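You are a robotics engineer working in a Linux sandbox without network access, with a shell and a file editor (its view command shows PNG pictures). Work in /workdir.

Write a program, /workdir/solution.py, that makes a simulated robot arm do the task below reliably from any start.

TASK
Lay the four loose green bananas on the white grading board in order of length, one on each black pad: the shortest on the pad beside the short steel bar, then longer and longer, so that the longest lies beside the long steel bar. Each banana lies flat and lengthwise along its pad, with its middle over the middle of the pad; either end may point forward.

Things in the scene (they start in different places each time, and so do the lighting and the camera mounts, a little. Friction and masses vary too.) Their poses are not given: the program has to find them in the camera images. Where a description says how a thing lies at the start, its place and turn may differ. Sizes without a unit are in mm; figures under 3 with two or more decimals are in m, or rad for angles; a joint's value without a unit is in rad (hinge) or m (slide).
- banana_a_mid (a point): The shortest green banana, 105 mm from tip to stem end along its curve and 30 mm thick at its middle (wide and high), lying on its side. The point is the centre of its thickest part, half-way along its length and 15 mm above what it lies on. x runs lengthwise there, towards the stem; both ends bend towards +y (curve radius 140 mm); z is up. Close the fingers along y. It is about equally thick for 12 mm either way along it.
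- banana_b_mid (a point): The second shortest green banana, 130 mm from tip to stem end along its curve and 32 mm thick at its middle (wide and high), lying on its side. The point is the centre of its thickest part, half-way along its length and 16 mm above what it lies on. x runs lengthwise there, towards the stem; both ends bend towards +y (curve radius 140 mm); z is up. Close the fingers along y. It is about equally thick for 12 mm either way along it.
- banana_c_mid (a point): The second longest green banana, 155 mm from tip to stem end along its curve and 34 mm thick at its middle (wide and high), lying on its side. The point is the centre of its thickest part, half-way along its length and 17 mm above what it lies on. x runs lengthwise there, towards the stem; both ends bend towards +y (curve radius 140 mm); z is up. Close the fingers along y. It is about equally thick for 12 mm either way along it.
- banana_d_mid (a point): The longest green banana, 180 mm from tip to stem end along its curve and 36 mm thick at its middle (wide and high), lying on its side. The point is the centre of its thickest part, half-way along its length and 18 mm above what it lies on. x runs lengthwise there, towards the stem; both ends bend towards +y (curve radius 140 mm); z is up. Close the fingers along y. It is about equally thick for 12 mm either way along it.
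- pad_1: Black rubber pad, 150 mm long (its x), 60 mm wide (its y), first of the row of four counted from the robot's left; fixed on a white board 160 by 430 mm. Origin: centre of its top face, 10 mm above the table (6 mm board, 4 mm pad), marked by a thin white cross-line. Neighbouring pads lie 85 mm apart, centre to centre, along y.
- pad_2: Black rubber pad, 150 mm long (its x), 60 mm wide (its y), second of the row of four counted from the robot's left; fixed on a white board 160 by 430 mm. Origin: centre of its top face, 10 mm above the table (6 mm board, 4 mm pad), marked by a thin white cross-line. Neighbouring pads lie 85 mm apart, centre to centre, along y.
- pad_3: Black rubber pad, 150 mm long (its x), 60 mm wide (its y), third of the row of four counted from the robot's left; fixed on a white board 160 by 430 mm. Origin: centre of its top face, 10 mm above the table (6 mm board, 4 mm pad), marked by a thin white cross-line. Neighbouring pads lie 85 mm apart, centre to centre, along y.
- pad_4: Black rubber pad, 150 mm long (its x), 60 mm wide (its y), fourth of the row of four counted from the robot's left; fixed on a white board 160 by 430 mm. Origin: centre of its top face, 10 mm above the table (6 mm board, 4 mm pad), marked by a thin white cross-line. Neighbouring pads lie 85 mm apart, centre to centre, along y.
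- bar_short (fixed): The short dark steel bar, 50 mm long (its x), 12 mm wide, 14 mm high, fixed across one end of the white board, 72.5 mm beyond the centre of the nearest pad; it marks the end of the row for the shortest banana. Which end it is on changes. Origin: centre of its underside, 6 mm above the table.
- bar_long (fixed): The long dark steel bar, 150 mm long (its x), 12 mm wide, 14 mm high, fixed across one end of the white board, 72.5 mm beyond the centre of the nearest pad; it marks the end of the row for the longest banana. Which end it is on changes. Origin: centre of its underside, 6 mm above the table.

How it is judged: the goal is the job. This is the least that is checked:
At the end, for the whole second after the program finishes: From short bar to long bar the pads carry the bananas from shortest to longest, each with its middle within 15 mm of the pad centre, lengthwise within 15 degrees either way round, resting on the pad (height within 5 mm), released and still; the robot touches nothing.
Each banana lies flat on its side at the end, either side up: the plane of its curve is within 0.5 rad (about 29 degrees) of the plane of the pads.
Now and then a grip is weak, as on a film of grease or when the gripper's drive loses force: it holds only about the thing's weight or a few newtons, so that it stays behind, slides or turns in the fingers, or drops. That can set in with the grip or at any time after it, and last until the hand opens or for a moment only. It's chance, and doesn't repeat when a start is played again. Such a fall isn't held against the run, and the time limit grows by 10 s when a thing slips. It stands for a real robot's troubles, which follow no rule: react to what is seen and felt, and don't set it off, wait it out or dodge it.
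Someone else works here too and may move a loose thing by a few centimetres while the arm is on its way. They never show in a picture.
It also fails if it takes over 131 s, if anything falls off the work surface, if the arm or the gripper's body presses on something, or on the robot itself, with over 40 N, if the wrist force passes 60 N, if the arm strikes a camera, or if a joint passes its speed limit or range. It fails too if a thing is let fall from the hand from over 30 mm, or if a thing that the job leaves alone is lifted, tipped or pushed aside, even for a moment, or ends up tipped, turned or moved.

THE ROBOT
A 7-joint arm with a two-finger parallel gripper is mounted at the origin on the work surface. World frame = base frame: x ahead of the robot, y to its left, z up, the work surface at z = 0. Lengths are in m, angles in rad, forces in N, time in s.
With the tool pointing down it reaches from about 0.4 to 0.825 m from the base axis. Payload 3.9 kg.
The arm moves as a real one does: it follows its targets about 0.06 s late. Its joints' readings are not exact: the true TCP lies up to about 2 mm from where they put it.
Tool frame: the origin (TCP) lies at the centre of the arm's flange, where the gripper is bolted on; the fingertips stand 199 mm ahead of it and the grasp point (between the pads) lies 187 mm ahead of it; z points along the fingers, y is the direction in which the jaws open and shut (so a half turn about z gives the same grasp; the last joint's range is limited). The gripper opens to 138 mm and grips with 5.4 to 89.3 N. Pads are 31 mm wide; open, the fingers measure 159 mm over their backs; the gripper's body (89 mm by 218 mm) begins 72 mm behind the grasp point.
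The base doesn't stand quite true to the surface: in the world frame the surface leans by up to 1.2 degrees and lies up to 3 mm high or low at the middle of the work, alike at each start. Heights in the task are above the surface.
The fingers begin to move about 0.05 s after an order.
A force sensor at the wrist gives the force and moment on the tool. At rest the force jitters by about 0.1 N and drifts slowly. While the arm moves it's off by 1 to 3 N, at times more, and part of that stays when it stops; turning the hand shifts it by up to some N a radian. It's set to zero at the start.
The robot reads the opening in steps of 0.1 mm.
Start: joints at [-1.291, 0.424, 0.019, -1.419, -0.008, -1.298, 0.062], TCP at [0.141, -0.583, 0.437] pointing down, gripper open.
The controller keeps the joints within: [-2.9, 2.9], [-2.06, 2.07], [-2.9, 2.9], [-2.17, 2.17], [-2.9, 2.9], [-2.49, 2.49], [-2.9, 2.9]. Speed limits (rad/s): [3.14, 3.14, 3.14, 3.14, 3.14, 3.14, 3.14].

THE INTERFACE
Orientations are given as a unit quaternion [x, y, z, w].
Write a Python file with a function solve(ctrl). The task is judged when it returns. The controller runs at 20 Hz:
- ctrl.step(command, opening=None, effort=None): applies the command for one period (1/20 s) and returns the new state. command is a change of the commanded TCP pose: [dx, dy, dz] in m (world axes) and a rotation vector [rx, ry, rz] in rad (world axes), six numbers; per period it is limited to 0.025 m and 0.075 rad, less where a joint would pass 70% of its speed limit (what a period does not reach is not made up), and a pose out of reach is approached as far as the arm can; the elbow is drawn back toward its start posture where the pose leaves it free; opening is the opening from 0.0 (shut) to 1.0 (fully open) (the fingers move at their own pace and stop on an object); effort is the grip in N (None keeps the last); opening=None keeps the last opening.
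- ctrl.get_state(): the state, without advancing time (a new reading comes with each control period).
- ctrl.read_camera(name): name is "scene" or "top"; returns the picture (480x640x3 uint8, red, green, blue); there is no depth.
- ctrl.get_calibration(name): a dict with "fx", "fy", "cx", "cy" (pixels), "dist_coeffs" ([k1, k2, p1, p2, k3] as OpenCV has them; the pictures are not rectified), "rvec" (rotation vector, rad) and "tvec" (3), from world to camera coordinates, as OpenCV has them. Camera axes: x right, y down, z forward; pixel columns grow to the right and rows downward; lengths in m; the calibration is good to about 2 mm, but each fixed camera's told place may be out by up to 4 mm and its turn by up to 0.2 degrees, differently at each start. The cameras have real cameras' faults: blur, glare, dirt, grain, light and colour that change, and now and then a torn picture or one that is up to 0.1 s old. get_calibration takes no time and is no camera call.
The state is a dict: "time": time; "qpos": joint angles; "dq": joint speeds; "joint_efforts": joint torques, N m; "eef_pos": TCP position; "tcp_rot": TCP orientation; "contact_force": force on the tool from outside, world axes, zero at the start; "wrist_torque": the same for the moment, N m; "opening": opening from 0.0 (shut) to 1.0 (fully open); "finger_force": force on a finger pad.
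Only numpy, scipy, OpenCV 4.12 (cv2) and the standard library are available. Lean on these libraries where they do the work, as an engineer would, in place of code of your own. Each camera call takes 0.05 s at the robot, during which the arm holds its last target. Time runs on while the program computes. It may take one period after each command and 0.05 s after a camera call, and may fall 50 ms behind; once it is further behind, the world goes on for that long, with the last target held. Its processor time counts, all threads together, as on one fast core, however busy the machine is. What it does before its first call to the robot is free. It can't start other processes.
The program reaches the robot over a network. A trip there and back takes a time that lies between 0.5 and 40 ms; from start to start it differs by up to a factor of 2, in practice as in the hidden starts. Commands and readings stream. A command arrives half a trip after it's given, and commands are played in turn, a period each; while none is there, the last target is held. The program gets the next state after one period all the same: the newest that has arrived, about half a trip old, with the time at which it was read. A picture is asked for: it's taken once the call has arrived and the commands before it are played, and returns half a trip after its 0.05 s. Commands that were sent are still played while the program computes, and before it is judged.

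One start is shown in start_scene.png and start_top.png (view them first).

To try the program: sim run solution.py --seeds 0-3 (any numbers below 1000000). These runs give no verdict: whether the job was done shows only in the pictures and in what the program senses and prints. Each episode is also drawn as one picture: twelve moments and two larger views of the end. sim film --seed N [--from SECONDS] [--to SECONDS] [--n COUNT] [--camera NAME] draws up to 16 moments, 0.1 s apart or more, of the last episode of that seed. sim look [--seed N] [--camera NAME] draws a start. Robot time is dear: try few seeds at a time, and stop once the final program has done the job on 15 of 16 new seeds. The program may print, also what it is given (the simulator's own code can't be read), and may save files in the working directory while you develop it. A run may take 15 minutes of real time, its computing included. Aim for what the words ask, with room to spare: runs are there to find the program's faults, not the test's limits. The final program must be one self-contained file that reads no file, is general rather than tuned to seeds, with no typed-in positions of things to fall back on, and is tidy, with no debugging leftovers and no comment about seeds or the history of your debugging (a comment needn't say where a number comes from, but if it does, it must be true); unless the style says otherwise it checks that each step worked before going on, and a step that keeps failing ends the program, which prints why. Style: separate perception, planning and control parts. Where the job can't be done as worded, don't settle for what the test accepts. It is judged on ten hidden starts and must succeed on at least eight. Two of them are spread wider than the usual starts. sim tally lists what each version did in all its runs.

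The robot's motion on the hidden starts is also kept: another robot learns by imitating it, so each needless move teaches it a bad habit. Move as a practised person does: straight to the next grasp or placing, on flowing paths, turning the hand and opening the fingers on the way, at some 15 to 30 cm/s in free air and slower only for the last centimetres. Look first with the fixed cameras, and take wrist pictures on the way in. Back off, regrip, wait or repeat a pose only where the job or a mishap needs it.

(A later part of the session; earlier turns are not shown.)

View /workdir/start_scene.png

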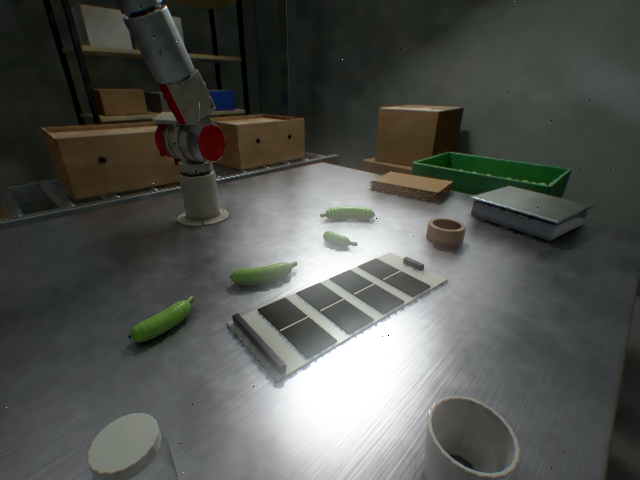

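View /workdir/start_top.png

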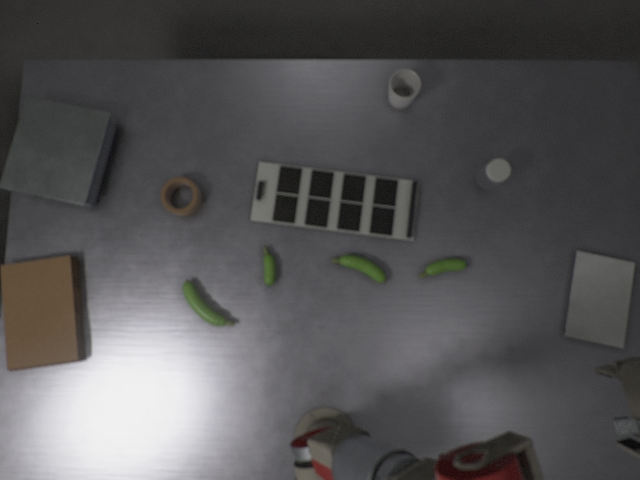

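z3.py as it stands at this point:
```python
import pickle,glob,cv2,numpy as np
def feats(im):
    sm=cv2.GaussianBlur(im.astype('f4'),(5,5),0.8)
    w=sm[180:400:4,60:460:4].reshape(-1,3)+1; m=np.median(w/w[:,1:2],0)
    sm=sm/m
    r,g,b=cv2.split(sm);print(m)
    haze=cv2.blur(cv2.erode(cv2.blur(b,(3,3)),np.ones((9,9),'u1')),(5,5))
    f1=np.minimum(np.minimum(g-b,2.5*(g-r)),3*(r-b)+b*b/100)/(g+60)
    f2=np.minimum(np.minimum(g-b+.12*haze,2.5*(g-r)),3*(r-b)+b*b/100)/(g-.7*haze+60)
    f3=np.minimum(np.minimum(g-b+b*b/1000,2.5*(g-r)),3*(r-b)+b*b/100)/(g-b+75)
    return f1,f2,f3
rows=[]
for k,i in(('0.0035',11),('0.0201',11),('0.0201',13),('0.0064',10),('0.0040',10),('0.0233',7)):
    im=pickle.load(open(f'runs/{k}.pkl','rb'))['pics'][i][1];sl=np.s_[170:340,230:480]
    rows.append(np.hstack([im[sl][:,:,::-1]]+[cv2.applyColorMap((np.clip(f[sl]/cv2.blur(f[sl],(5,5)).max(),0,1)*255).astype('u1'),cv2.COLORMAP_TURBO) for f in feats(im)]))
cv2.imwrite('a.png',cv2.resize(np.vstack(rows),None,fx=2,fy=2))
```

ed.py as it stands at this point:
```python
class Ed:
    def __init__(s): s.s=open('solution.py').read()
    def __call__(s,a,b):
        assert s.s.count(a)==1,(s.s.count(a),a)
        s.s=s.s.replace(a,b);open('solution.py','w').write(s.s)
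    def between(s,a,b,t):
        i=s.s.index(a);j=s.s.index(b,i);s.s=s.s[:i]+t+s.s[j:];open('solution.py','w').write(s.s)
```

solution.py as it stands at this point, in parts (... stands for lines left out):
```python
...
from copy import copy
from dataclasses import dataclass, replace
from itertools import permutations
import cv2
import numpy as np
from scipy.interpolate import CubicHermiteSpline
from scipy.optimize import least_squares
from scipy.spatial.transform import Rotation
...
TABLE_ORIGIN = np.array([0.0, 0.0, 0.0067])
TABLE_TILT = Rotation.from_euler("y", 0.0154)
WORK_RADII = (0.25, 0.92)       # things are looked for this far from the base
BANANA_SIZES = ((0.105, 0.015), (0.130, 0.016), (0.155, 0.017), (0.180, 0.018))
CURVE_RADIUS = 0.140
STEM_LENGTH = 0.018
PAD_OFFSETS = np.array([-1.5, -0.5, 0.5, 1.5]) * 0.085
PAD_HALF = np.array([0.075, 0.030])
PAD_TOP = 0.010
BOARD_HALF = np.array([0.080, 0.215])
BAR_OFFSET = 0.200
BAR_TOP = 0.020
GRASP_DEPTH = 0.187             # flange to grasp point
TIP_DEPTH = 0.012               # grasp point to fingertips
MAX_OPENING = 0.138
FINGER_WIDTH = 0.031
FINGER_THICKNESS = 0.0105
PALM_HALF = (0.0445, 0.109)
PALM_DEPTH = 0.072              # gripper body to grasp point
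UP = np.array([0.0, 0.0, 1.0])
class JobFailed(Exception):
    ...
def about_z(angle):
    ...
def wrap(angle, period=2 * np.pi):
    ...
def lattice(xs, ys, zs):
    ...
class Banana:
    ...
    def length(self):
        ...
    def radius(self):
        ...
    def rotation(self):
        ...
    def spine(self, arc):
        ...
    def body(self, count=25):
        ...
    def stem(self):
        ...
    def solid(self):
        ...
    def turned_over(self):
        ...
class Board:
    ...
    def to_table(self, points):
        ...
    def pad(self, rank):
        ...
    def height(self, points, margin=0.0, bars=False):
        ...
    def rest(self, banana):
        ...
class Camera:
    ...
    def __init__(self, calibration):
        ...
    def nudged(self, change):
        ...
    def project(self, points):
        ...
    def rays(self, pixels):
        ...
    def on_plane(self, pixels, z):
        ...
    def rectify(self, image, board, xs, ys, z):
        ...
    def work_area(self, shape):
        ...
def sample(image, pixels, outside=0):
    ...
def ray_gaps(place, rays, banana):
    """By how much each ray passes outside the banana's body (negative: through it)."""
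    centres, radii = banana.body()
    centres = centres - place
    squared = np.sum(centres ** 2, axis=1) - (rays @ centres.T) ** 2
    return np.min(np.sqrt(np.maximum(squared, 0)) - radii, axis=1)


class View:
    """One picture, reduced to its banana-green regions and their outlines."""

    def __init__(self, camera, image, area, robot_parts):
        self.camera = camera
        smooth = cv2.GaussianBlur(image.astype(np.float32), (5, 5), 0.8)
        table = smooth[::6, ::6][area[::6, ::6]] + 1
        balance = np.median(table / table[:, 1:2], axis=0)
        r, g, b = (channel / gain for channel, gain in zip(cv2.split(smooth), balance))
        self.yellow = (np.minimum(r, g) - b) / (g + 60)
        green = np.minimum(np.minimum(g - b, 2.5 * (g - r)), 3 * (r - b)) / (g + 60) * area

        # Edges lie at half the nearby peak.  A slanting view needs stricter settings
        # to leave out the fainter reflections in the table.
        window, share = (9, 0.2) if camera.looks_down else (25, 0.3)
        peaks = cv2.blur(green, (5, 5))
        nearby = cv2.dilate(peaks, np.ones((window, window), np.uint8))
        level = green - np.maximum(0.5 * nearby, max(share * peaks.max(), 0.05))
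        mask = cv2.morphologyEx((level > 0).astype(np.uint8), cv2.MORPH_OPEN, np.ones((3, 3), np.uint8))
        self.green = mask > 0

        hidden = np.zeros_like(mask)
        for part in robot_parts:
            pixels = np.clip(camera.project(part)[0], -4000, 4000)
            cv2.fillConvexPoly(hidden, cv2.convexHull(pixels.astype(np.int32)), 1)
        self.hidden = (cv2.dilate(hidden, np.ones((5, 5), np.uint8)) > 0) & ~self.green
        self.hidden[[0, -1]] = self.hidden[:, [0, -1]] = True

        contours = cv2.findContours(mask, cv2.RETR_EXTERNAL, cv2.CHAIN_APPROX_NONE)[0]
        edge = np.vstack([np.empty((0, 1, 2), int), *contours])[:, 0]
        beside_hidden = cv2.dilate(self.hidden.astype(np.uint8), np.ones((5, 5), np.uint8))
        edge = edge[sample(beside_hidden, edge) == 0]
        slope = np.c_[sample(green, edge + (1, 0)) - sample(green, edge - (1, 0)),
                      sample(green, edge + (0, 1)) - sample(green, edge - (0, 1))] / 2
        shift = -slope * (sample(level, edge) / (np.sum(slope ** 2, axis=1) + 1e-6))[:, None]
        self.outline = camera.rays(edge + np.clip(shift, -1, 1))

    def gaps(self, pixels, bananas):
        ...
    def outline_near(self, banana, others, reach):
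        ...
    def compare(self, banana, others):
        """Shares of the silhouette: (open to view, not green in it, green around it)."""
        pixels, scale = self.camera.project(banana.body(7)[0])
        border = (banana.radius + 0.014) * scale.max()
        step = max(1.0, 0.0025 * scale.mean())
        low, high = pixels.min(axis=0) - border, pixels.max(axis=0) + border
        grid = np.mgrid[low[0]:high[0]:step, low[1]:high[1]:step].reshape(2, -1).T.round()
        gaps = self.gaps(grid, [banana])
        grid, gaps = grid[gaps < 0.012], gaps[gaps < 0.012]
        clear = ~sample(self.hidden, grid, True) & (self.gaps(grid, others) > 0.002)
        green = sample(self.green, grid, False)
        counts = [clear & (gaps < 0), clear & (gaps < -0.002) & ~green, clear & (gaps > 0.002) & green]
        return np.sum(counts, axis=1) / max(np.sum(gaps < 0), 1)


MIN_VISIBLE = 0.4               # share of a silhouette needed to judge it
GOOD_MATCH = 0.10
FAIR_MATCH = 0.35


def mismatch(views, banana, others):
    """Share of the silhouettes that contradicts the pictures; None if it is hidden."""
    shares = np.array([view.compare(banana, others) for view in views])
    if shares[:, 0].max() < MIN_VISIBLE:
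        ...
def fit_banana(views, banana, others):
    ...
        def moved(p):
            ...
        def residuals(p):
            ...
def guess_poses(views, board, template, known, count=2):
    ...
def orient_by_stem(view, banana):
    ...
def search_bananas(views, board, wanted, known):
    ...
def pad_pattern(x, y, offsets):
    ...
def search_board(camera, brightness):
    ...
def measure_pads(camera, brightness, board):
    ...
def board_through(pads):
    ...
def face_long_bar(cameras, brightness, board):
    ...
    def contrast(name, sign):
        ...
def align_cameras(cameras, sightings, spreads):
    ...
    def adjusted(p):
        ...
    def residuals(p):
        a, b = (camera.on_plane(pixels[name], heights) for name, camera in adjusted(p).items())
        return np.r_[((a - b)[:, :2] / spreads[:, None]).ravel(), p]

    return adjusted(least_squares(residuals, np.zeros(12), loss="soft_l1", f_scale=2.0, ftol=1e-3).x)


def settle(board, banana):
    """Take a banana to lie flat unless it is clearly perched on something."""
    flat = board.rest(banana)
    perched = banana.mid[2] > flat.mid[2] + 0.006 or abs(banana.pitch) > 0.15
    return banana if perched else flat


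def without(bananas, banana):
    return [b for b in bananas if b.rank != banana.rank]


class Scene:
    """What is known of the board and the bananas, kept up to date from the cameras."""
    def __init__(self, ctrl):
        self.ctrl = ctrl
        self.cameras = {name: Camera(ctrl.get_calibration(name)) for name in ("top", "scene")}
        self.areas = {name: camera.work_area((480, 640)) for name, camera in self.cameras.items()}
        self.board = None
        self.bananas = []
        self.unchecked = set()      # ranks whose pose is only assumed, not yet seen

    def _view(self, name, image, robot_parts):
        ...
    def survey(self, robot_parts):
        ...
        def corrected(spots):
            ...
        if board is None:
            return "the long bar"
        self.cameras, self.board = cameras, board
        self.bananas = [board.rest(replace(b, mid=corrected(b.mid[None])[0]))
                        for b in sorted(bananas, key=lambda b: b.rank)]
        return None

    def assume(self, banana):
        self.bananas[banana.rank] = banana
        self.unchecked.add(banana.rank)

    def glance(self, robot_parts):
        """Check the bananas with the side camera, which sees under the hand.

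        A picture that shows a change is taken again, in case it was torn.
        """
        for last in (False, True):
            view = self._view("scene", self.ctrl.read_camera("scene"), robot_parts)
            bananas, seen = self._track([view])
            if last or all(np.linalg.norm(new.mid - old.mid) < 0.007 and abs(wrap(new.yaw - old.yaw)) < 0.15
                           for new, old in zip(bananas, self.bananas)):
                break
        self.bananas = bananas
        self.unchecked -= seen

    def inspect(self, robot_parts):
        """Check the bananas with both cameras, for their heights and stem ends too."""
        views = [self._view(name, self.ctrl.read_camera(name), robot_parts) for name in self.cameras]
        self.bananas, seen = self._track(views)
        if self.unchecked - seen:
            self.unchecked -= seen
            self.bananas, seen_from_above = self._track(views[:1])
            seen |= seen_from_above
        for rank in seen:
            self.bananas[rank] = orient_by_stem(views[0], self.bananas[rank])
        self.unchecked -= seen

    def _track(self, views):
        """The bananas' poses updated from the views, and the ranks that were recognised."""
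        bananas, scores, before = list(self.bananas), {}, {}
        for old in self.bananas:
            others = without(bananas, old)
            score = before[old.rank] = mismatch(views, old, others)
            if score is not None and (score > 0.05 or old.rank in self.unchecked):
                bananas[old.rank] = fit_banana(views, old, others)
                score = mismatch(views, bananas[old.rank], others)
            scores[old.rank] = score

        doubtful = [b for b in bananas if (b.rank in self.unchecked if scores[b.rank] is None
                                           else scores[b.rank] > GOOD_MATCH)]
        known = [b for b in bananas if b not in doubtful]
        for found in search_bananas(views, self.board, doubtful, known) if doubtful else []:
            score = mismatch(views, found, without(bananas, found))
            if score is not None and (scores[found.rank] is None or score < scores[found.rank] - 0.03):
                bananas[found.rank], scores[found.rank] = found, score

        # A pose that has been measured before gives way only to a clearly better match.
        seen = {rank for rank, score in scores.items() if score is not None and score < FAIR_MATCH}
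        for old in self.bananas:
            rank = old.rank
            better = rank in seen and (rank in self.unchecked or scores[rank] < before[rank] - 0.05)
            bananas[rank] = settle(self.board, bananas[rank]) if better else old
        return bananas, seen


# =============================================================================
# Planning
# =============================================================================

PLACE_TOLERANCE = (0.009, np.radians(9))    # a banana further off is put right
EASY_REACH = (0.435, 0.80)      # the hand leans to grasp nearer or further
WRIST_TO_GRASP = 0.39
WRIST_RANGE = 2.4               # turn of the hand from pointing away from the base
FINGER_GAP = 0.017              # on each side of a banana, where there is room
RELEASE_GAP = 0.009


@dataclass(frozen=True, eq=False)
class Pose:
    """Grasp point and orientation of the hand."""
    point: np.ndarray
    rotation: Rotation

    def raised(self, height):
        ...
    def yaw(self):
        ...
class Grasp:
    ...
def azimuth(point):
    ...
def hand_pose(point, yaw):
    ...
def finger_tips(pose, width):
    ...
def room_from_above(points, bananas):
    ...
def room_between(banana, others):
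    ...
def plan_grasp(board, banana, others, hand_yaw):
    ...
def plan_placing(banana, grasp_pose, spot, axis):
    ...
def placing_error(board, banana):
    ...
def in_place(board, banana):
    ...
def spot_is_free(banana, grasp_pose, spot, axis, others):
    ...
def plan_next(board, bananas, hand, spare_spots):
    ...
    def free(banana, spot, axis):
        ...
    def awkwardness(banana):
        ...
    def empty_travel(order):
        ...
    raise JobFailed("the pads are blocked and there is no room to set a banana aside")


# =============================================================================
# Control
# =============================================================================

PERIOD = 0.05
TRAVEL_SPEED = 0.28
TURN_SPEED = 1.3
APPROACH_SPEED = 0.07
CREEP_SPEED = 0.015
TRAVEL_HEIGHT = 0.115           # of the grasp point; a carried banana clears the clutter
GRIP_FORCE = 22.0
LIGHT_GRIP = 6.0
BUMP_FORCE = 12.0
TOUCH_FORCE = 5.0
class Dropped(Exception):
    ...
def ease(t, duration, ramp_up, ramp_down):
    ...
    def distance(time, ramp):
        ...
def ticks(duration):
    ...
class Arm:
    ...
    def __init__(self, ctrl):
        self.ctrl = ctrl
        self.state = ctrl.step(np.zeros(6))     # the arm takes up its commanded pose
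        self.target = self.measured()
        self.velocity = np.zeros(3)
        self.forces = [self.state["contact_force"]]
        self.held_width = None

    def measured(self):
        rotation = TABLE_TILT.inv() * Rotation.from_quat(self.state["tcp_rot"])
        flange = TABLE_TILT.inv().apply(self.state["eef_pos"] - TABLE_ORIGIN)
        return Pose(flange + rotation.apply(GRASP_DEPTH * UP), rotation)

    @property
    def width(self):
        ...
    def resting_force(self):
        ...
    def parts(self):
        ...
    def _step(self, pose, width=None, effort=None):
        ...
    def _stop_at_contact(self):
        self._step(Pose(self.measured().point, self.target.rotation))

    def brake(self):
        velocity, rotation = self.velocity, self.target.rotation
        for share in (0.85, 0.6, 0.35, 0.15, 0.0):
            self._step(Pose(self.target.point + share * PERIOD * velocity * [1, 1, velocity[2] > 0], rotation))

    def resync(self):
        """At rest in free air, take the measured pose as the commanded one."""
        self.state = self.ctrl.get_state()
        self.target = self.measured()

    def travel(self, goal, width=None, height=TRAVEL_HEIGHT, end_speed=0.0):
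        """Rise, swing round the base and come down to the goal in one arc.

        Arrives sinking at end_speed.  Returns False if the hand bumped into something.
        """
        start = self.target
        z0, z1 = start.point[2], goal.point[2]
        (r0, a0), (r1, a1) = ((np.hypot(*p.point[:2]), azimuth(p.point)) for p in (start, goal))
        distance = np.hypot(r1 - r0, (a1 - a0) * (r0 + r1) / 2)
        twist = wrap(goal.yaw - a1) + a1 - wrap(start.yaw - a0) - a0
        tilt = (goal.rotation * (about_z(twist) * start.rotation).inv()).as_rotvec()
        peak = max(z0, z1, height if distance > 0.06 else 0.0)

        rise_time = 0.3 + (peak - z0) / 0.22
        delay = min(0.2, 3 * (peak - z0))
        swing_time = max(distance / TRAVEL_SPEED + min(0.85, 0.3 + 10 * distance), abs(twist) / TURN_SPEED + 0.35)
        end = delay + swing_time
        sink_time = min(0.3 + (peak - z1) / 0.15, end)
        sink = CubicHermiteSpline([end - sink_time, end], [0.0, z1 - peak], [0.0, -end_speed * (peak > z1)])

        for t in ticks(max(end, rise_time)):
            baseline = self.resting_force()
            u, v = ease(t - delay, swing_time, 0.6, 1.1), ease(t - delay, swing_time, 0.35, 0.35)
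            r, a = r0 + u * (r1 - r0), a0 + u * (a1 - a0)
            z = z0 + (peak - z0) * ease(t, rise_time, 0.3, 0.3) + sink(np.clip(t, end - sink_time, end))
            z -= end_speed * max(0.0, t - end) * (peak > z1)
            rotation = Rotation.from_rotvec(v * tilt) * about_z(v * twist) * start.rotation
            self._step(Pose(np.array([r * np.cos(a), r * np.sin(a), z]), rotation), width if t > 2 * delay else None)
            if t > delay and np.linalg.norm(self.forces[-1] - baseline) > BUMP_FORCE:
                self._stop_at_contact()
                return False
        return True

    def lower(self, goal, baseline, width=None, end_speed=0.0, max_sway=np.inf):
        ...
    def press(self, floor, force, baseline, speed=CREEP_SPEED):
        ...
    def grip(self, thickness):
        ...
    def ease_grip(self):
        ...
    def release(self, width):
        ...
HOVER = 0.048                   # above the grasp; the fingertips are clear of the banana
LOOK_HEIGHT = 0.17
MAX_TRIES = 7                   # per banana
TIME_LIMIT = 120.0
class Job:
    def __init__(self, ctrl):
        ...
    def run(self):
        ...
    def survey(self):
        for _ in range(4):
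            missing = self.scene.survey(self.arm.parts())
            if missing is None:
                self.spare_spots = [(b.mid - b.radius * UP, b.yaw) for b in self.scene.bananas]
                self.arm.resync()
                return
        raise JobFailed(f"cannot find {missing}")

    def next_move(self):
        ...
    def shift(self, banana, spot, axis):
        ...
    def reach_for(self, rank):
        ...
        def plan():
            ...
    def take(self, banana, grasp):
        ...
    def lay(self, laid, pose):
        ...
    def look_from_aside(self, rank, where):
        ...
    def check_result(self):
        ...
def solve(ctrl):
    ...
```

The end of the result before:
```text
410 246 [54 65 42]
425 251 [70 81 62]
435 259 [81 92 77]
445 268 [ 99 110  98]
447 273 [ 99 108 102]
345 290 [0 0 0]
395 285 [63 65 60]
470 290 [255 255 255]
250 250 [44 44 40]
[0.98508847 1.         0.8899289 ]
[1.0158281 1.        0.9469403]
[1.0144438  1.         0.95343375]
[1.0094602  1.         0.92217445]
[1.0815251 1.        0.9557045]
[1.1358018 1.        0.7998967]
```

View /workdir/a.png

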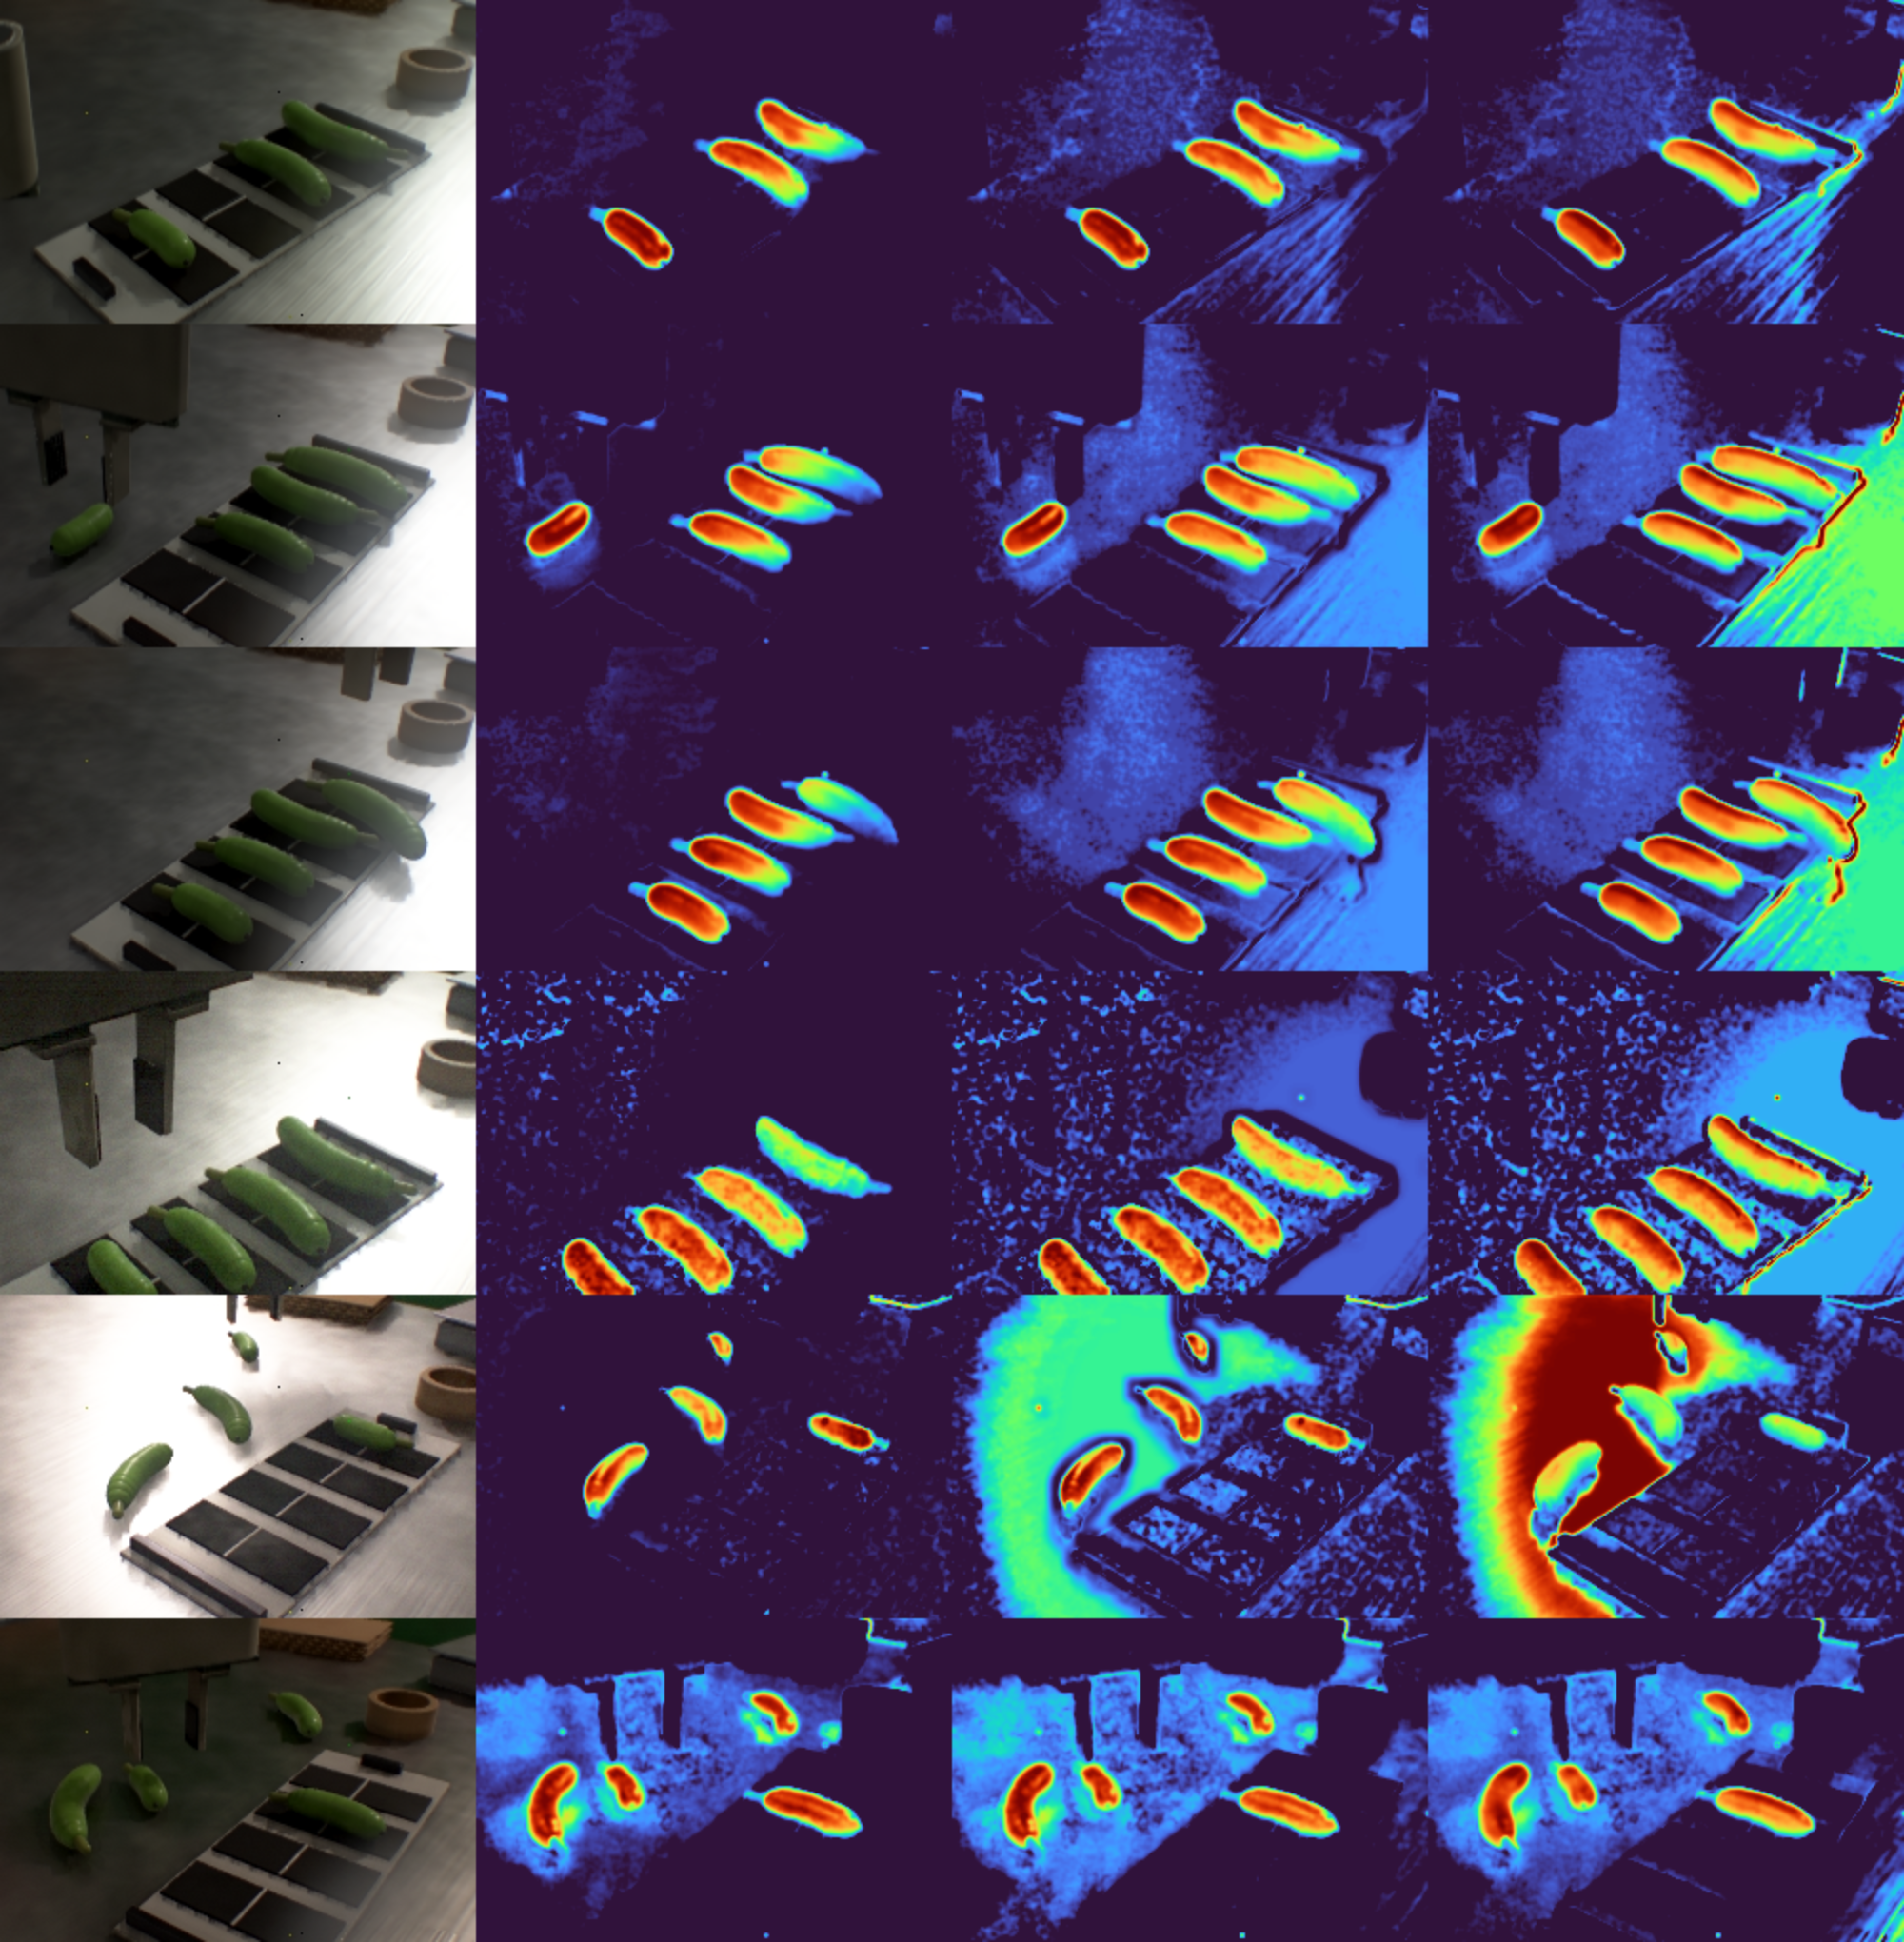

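```bash
cd /workdir; python3 - <<'E'
s=open('z3.py').read()
a=s.index("    sm=sm/m");b=s.index("rows=[]")
s=s[:a]+'''    out=[]
    for k,w,rel in((.9,9,.5),(.9,15,.5),(1,21,.8)):
        haze=k*cv2.blur(cv2.erode(cv2.blur(sm.min(2),(3,3)),np.ones((w,w),'u1')),(w//2|1,w//2|1))
        r,g,b=cv2.split((sm-haze[...,None])/m)
        out.append(np.minimum(np.minimum(g-b+.06*haze,2.5*(g-r)),3*(r-b)+rel*haze)/(np.maximum(g,0)+60))
    return out
'''+s[b:]
open('z3.py','w').write(s)
E
python3 z3.py
```

View /workdir/a.png

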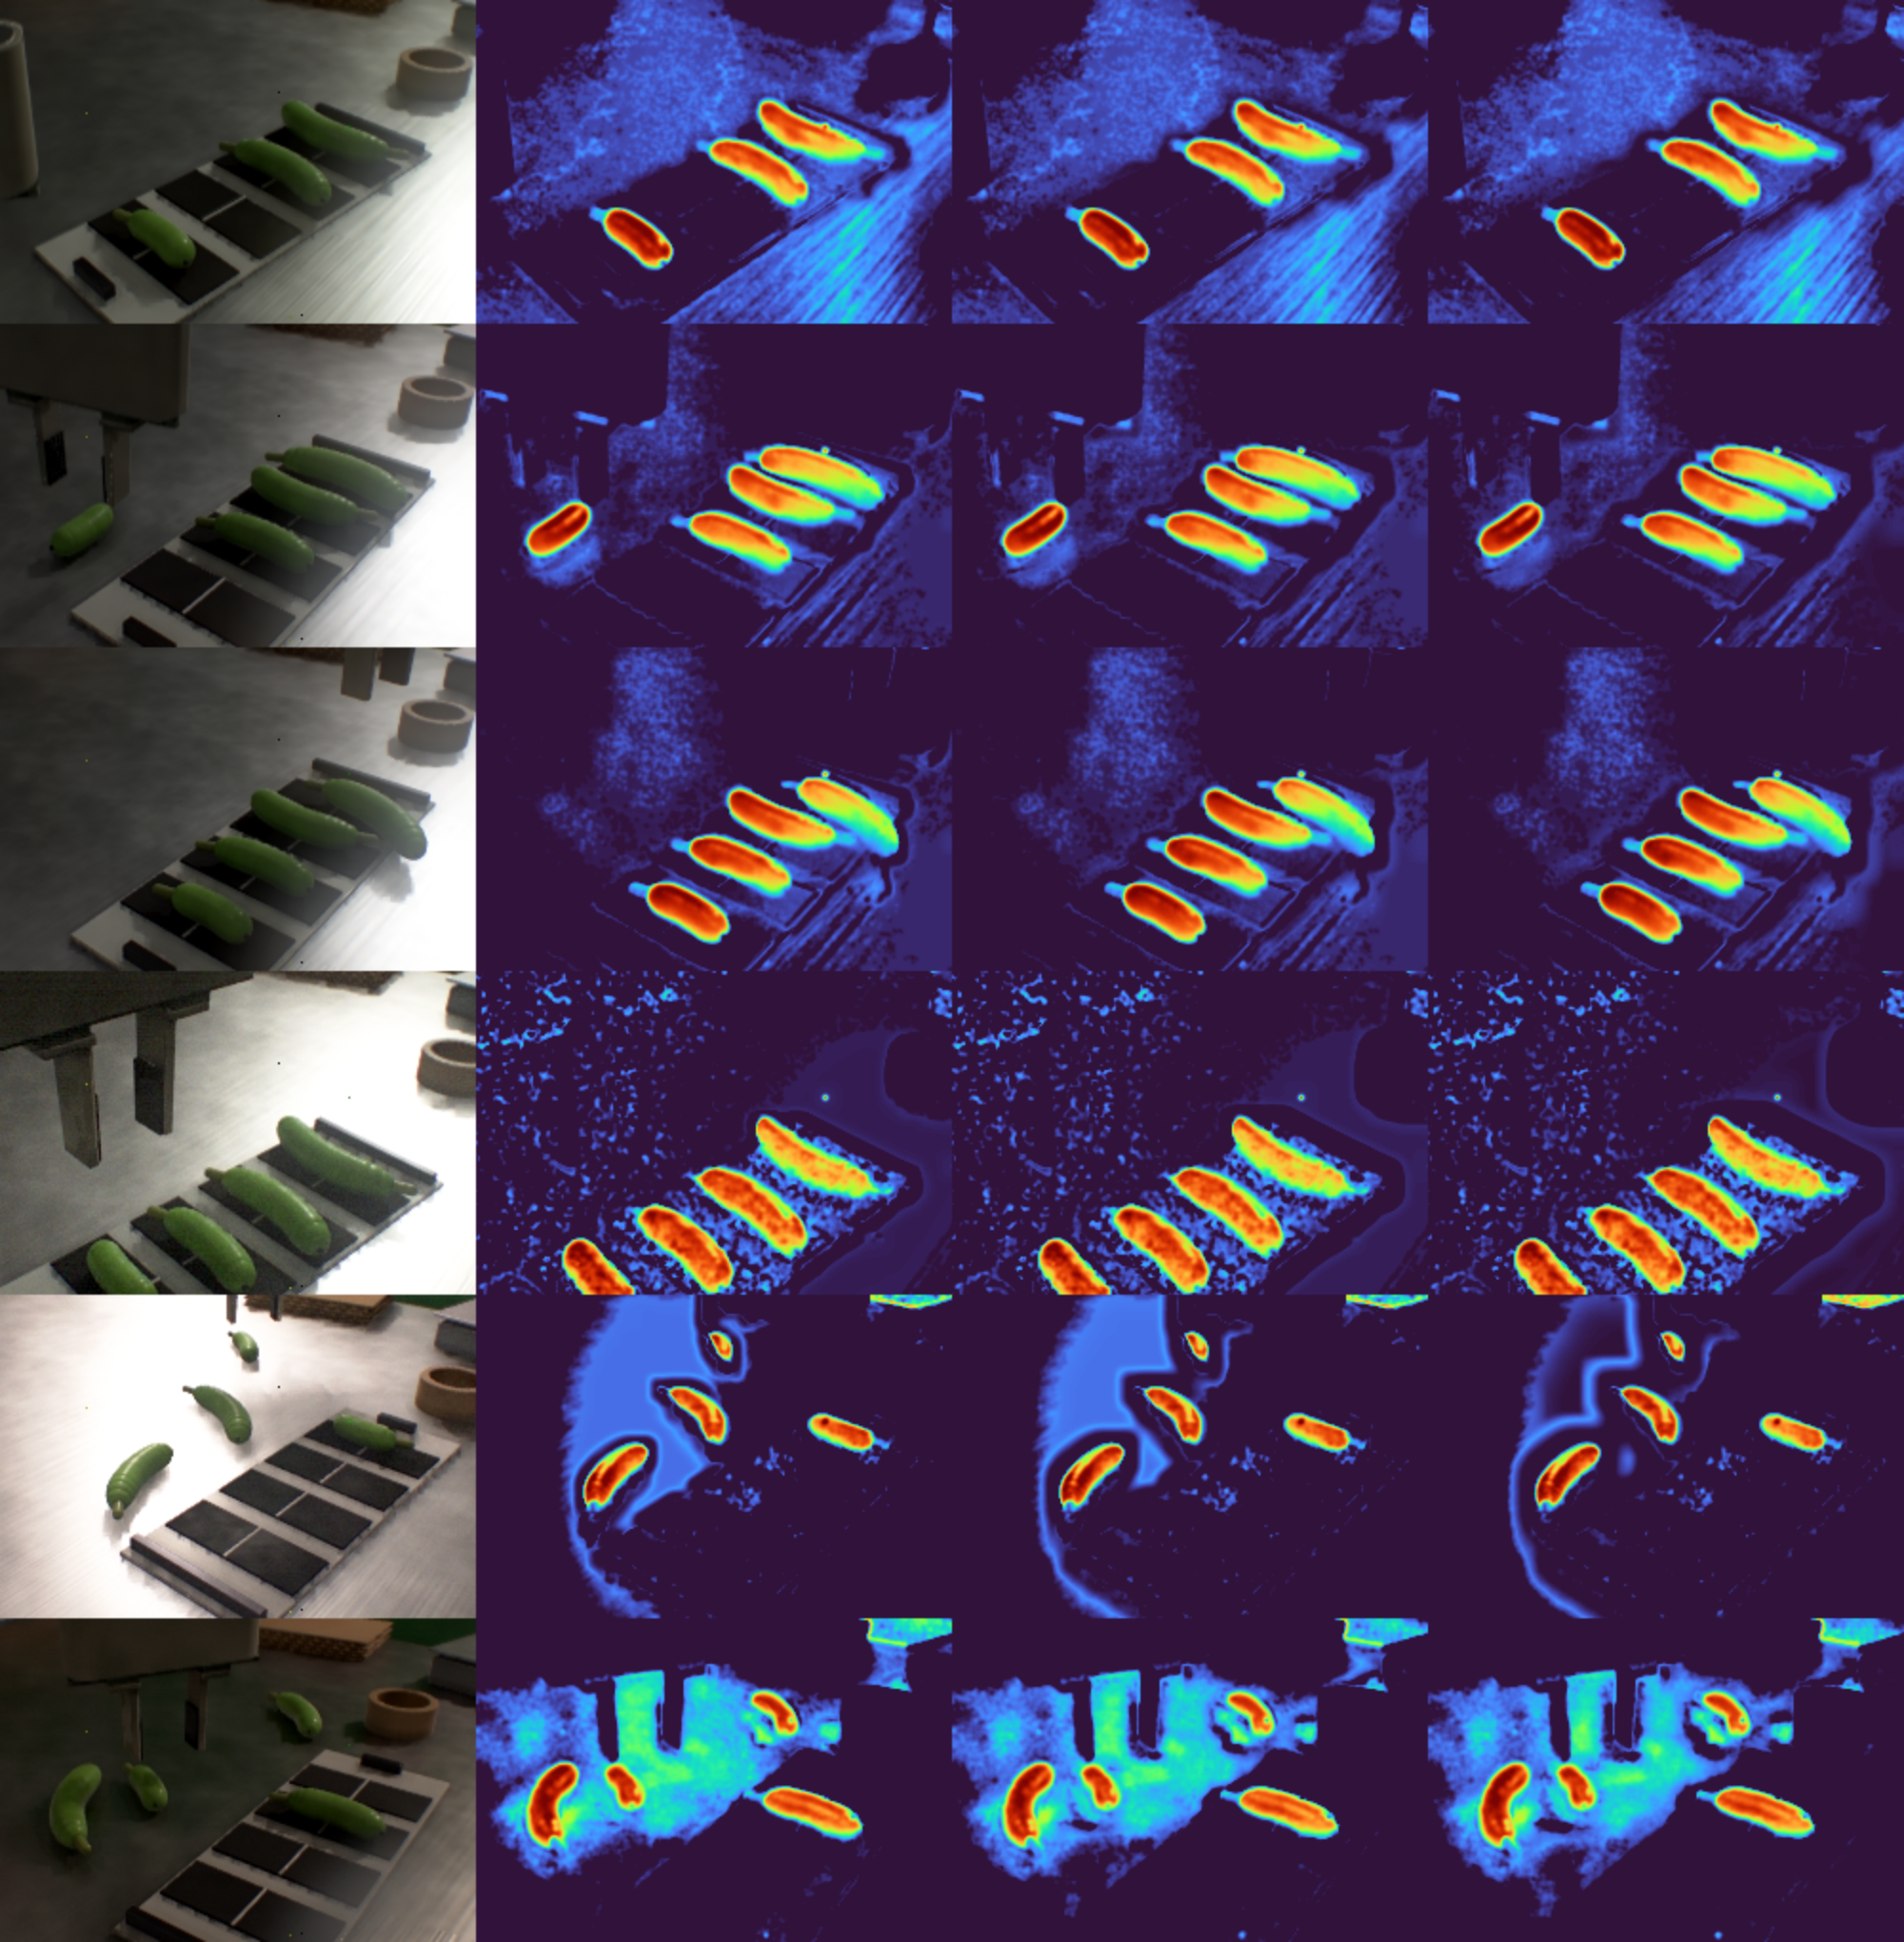

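```bash
cd /workdir; python3 - <<'E'
from ed import Ed
r=Ed()
r.between("class View:","        hidden = np.zeros_like(mask)",'''def colour_maps(image, area):
    """How banana-green and how stem-yellow each pixel is, whatever the light."""
    smooth = cv2.GaussianBlur(image.astype(np.float32), (5, 5), 0.8)
    table = smooth[::6, ::6][area[::6, ::6]] + 1
    balance = np.median(table / table[:, 1:2], axis=0)
    channels = cv2.split(smooth)

    # Glare lays a white veil over its surroundings; the darkest value nearby tells how thick.
    white = np.minimum(np.minimum(channels[0], channels[1]), channels[2])
    darkest = cv2.blur(cv2.erode(cv2.blur(white, (3, 3)), np.ones((21, 21), np.uint8)), (11, 11))
    glare = cv2.blur(cv2.blur((white > 190).astype(np.float32), (61, 61)), (41, 41))
    veil = np.minimum(np.minimum(darkest, 120), 600 * glare)

    r, g, b = ((channel - veil) / gain for channel, gain in zip(channels, balance))
    gain = (area & (white < 190)) / (np.maximum(g, 0) + 60)
    green = np.minimum(np.minimum(g - b + 0.06 * veil, 2.5 * (g - r)), 3 * (r - b) + 0.8 * veil)
    return green * gain, (np.minimum(r, g) - b) * gain


class View:
    """One picture, reduced to its banana-green regions and their outlines."""

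    def __init__(self, camera, image, area, robot_parts):
        self.camera = camera
        green, self.yellow = colour_maps(image, area)

        # Edges lie at half the nearby peak.  A slanting view needs stricter settings
        # to leave out the fainter reflections in the table.
        window, share = (9, 0.2) if camera.looks_down else (25, 0.3)
        peaks = cv2.blur(green, (5, 5))
        nearby = cv2.dilate(peaks, np.ones((window, window), np.uint8))
        threshold = np.maximum(0.5 * nearby, max(share * peaks.max(), 0.05))
        level = green - threshold
        mask = cv2.morphologyEx((level > 0).astype(np.uint8), cv2.MORPH_OPEN, np.ones((3, 3), np.uint8))
        self.green = mask > 0
        self.bare = green < 0.6 * threshold

''')
r("green = sample(self.green, grid, False)\n        counts = [clear & (gaps < 0), clear & (gaps < -0.002) & ~green, clear & (gaps > 0.002) & green]",
  "green, bare = sample(self.green, grid, False), sample(self.bare, grid, False)\n        counts = [clear & (gaps < 0), clear & (gaps < -0.002) & bare, clear & (gaps > 0.002) & green]")
r.between("def settle(board","def without",'''def find_perch(views, banana, others):
    """Raise a banana seen from above if both views agree that it lies on top of something."""
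    best, score = banana, mismatch(views, banana, others)
    if score is None or score < GOOD_MATCH:
        return banana
    score -= 0.05
    top = views[0].camera
    for lift in (0.0, 0.015, 0.030):
        start = replace(banana, mid=top.on_plane(top.project(banana.mid)[0], banana.mid[2] + lift)[0])
        trial = fit_banana(views, start, others)
        trial_score = mismatch(views, trial, others)
        if trial.mid[2] > banana.mid[2] + 0.005 and trial_score is not None and trial_score < score:
            best, score = trial, trial_score
    return best


def differ(a, b):
    return np.linalg.norm(a.mid - b.mid) > 0.006 or abs(wrap(a.yaw - b.yaw)) > 0.12


''')
r('''        self.unchecked = set()      # ranks whose pose is only assumed, not yet seen
''','''        self.unchecked = set()      # ranks whose pose is assumed or in doubt
        self.inspected = set()      # ranks checked from above since they were last handled
''')
r.between("    def assume(self","# =====",'''    def assume(self, banana):
        self.bananas[banana.rank] = banana
        self.unchecked.add(banana.rank)
        self.inspected.discard(banana.rank)

    def glance(self, robot_parts):
        """Check the bananas with the side camera, which sees under the hand.

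        A picture that shows a change is taken again, in case it was torn.  A change
        that is not seen well is not believed, but leaves the banana unchecked.
        """
        for _ in range(2):
            matches = self._match(self._view("scene", self.ctrl.read_camera("scene"), robot_parts))
            if not any(differ(new, self.bananas[new.rank]) for new, _ in matches):
                break
        for new, score in matches:
            if score < SURE_MATCH or not differ(new, self.bananas[new.rank]):
                self.bananas[new.rank] = new
                self.unchecked.discard(new.rank)
            elif new.rank not in self.inspected:
                self.unchecked.add(new.rank)

    def inspect(self, robot_parts):
        """Check the bananas from above, and for their heights with both cameras."""
        views = [self._view(name, self.ctrl.read_camera(name), robot_parts) for name in self.cameras]
        for rank in self.unchecked:
            self.bananas[rank] = self.board.rest(self.bananas[rank])
        changed = []
        for new, _ in self._match(views[0]):
            if new is not self.bananas[new.rank] or new.rank in self.unchecked:
                changed.append(new.rank)
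            self.bananas[new.rank] = orient_by_stem(views[0], new)
            self.unchecked.discard(new.rank)
            self.inspected.add(new.rank)
        for rank in changed:
            banana = self.bananas[rank]
            self.bananas[rank] = find_perch(views, banana, without(self.bananas, banana))

    def _match(self, view):
        """The bananas recognised in a view, each as (pose, mismatch)."""
        views, bananas, scores = [view], list(self.bananas), {}

        def rate(banana):
            score = mismatch(views, banana, without(bananas, banana))
            return np.inf if score is None else score

        for old in self.bananas:
            scores[old.rank] = rate(old)
            if np.isfinite(scores[old.rank]) and (scores[old.rank] > 0.04 or old.rank in self.unchecked):
                bananas[old.rank] = fit_banana(views, old, without(bananas, old))
                scores[old.rank] = rate(bananas[old.rank])

        doubtful = [b for b in bananas if scores[b.rank] > GOOD_MATCH
                    and (np.isfinite(scores[b.rank]) or b.rank in self.unchecked)]
        known = [b for b in bananas if b not in doubtful]
        for found in search_bananas(views, self.board, doubtful, known) if doubtful else []:
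            if rate(found) < rate(bananas[found.rank]) - 0.03:
                bananas[found.rank] = found

        # A known pose gives way only to a clearly better match; an assumed one is also touched up.
        matches = []
        for old, new in zip(self.bananas, bananas):
            old_score = rate(old)
            score = old_score if new is old else rate(new)
            if score < old_score - 0.04 or (old.rank in self.unchecked and not differ(new, old)):
                matches.append((self.board.rest(new) if differ(new, old) else new, score))
            else:
                matches.append((old, old_score))
        return [match for match in matches if match[1] < FAIR_MATCH]


''')
r("GOOD_MATCH = 0.10\n","GOOD_MATCH = 0.08\nSURE_MATCH = 0.15\n")
r('''        self.state = ctrl.step(np.zeros(6))     # the arm takes up its commanded pose
        self.target = self.measured()
''','''        self.state = ctrl.get_state()
        self.target = self._start_command()
''')
r.between("    def resync","    def travel","")
r("                self.arm.resync()\n","")
r('''    def measured(self):
''','''    def _start_command(self):
        """The pose that is commanded at the start; the arm at rest sags a little from it."""
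        hand = self.measured()
        if np.linalg.norm(self.state["eef_pos"] - START_FLANGE) > 0.01:
            return hand
        rotation = TABLE_TILT.inv() * Rotation.from_euler("ZX", [hand.yaw, np.pi])
        flange = TABLE_TILT.inv().apply(START_FLANGE - TABLE_ORIGIN)
        return Pose(flange + rotation.apply(GRASP_DEPTH * UP), rotation)

    def measured(self):
''')
r("PERIOD = 0.05\n","PERIOD = 0.05\nSTART_FLANGE = np.array([0.141, -0.583, 0.437])     # the robot's start pose, pointing down\n")
E
cat > bench.py <<'E'
import pickle,glob,sys,time
from solution import *
rng=np.random.default_rng(0);E={0:[],1:[]};N=[];bad=0;TT=[]
for f in sorted(glob.glob('runs/*.pkl')):
    d=pickle.load(open(f,'rb'));board=Board(*d['board'])
    class C:
        def get_calibration(s,n):return d['cal'][n]
        def read_camera(s,n):return s.im
    c=C();S=Scene(c);S.board=board
    for n in S.cameras:S.cameras[n].place=d['cams'][n][0];S.cameras[n].rotation=Rotation.from_quat(d['cams'][n][1])
    for e in d['ev'][1:]:
        if e[0]>30.5 and f[-10:-4] in('0.0035','0.0201'):break
        n,c.im,st=d['pics'][e[1]-1]
        a=Arm.__new__(Arm);a.ctrl=type('C',(),{'get_state':lambda s:st})();parts=a.parts()
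        ref=[];pl=[]
        for b in e[2]:
            b=Banana(*b);p=np.linalg.norm((b.mid-board.pad(b.rank))[:2])<.06;pl.append(p)
            if p:b=replace(b,mid=board.pad(b.rank)+b.radius*UP+[.0012,-.0032,0]*np.array(d.get('off',1)),yaw=b.yaw-wrap(b.yaw-board.yaw,np.pi))
            ref.append(b)
        V=S._view('scene',c.im,parts)
        for b,p in zip(ref,pl):
            o=without(ref,b);m0=mismatch([V],b,o)
            if m0 is None:continue
            x=fit_banana([V],b,o);m=mismatch([V],x,o) or 0;er=np.linalg.norm(x.mid-b.mid)*1e3;E[p].append((er,m0,m))
            if er>7 or m>.12:print(f,e[0],b.rank,'placed' if p else 'loose','fit',((x.mid-b.mid)*1e3).round(1),round(np.degrees(x.yaw-b.yaw)),round(m0,2),round(m,2))
        S.bananas=list(ref);S.unchecked={b.rank for b,p in zip(ref,pl) if p};t0=time.process_time();S.glance(parts);TT.append(time.process_time()-t0)
        for b,x in zip(ref,S.bananas):
            if differ(b,x) or b.rank in S.unchecked:print('  FALSE',f,e[0],b.rank,((x.mid-b.mid)*1e3).round(1),S.unchecked,mismatch([V],b,without(ref,b)))
        for b in ref:
            if mismatch([V],b,without(ref,b)) is None:continue
            an=rng.uniform(0,7);q=replace(b,mid=b.mid+rng.uniform(.012,.04)*np.array([np.cos(an),np.sin(an),0]),yaw=b.yaw+rng.uniform(-.3,.3))
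            S.bananas=list(ref);S.unchecked=set();S.bananas[b.rank]=q;S.glance(parts);x=S.bananas[b.rank];er=np.linalg.norm((x.mid-b.mid)[:2])*1e3;N.append(er)
            if er>9:print('     nudge',f,e[0],b.rank,((q.mid-b.mid)*1e3).round(0),((x.mid-b.mid)*1e3).round(0),round(np.degrees(wrap(x.yaw-b.yaw))),S.unchecked)
for p in E:print(p,len(E[p]),np.percentile(E[p],[50,90,100],axis=0).round(2).T)
print('nudge',len(N),np.percentile(N,[50,90,97,100]).round(1),'time',np.percentile(TT,[50,90,100]).round(3))
E
OMP_NUM_THREADS=1 python3 bench.py
```

```text
runs/0.0040.pkl 4.03 2 loose fit [ 6.8 -9.8  0. ] 0 0.03 0.03
     nudge runs/0.0040.pkl 4.03 0 [-39.   2.   0.] [-15.  15.   0.] -180 set()
     nudge runs/0.0040.pkl 4.03 2 [23.  9.  0.] [  7. -10.   0.] 0 set()
runs/0.0040.pkl 11.32 2 loose fit [ 6.8 -9.6  0. ] -1 0.08 0.04
  FALSE runs/0.0040.pkl 11.32 2 [ 6.8 -9.6  0. ] set() 0.08480176211453744
     nudge runs/0.0040.pkl 11.32 2 [38.  8.  0.] [  7. -10.   0.] -1 set()
runs/0.0040.pkl 13.93 2 loose fit [ 7.1 -9.7  0. ] -1 0.09 0.04
  FALSE runs/0.0040.pkl 13.93 2 [ 7.1 -9.7  0. ] set() 0.08810572687224669
     nudge runs/0.0040.pkl 13.93 2 [ 30. -24.   0.] [  7. -10.   0.] -1 set()
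runs/0.0040.pkl 14.7 2 loose fit [ 7.1 -9.7  0. ] -1 0.09 0.04
  FALSE runs/0.0040.pkl 14.7 2 [ 7.1 -9.7  0. ] set() 0.08590308370044053
     nudge runs/0.0040.pkl 14.7 2 [ 15. -22.   0.] [  7. -10.   0.] -1 set()
runs/0.0040.pkl 21.31 2 loose fit [ 6.6 -9.5  0. ] -1 0.08 0.04
  FALSE runs/0.0040.pkl 21.31 2 [ 6.6 -9.5  0. ] set() 0.08480176211453744
     nudge runs/0.0040.pkl 21.31 2 [18. -1.  0.] [  7. -10.   0.] -1 set()
runs/0.0040.pkl 27.18 2 loose fit [ 5.3 -6.2  0. ] -1 0.05 0.03
  FALSE runs/0.0040.pkl 32.2 2 [4.7 4.3 0. ] set() 0.113013698630137
     nudge runs/0.0138.pkl 15.43 2 [ -5. -37.   0.] [ -5. -37.   0.] -15 set()
  FALSE runs/0.0141.pkl 28.98 1 [-6.7  1.2  0. ] set() 0.04257907542579076
  FALSE runs/0.0148.pkl 9.89 1 [-0.8  6.8  0. ] set() 0.07174887892376682
     nudge runs/0.0148.pkl 9.89 2 [12. 17.  0.] [18.  9.  0.] -162 set()
runs/0.0148.pkl 10.5 1 placed fit [-1.   6.9  0. ] -1 0.07 0
  FALSE runs/0.0148.pkl 10.5 1 [-1.   6.9  0. ] set() 0.07174887892376682
  FALSE runs/0.0148.pkl 16.42 1 [-0.7  6.7  0. ] set() 0.0773542600896861
runs/0.0201.pkl 9.98 3 placed fit [-4.   8.3  0. ] 4 0.04 0.01
     nudge runs/0.0201.pkl 9.98 3 [-12. -18.   0.] [-4.  8.  0.] 4 set()
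runs/0.0201.pkl 16.82 1 loose fit [-1.4  9.   0. ] 1 0.04 0.02
runs/0.0201.pkl 16.82 2 placed fit [-1.6  7.4  0. ] 3 0.06 0.0
runs/0.0201.pkl 16.82 3 placed fit [-6.7  4.3  0. ] 7 0.04 0.03
  FALSE runs/0.0201.pkl 16.82 2 [-1.6  7.4  0. ] set() 0.05593220338983051
     nudge runs/0.0201.pkl 16.82 1 [-25.  12.   0.] [-1.  9.  0.] 1 set()
runs/0.0201.pkl 23.97 1 placed fit [-4.8  8.4  0. ] 8 0.25 0
runs/0.0201.pkl 23.97 3 placed fit [-7.   3.5  0. ] 6 0.04 0.05
  FALSE runs/0.0201.pkl 23.97 1 [-4.8  8.4  0. ] set() 0.2505567928730512
     nudge runs/0.0201.pkl 23.97 1 [32. 18.  0.] [-5.  8.  0.] 8 set()
runs/0.0201.pkl 30.07 1 placed fit [-4.   7.5  0. ] 7 0.21 0.0
runs/0.0201.pkl 30.07 3 placed fit [-7.3  3.3  0. ] 8 0.04 0.04
  FALSE runs/0.0201.pkl 30.07 1 [-4.   7.5  0. ] set() 0.20601336302895323
runs/0.0233.pkl 9.91 1 placed fit [-5.3  4.7  0. ] 2 0.03 0.01
runs/0.0233.pkl 10.57 1 placed fit [-5.9  4.6  0. ] 2 0.03 0.0
runs/0.0233.pkl 23.15 2 placed fit [-2.5  2.6  0. ] 2 0.15 0.12
     nudge runs/0.0233.pkl 23.15 2 [23. 16.  0.] [-22.  -1.   0.] 12 set()
runs/0.0233.pkl 28.76 2 placed fit [-0.8  0.7  0. ] 1 0.14 0.13
  FALSE runs/0.0233.pkl 28.76 3 [-17.7   6.2  -0. ] set() 0.1865079365079365
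     nudge runs/0.0233.pkl 28.76 3 [-22.  29.   0.] [-17.   6.  -0.] -5 set()
0 114 [[ 2.05  5.53 12.01]
 [ 0.    0.05  0.13]
 [ 0.    0.04  0.1 ]]
1 106 [[3.4  6.87 9.65]
 [0.02 0.07 0.25]
 [0.   0.03 0.13]]
nudge 220 [ 2.9  6.9 12.  37.6] time [0.064 0.195 0.463]
```

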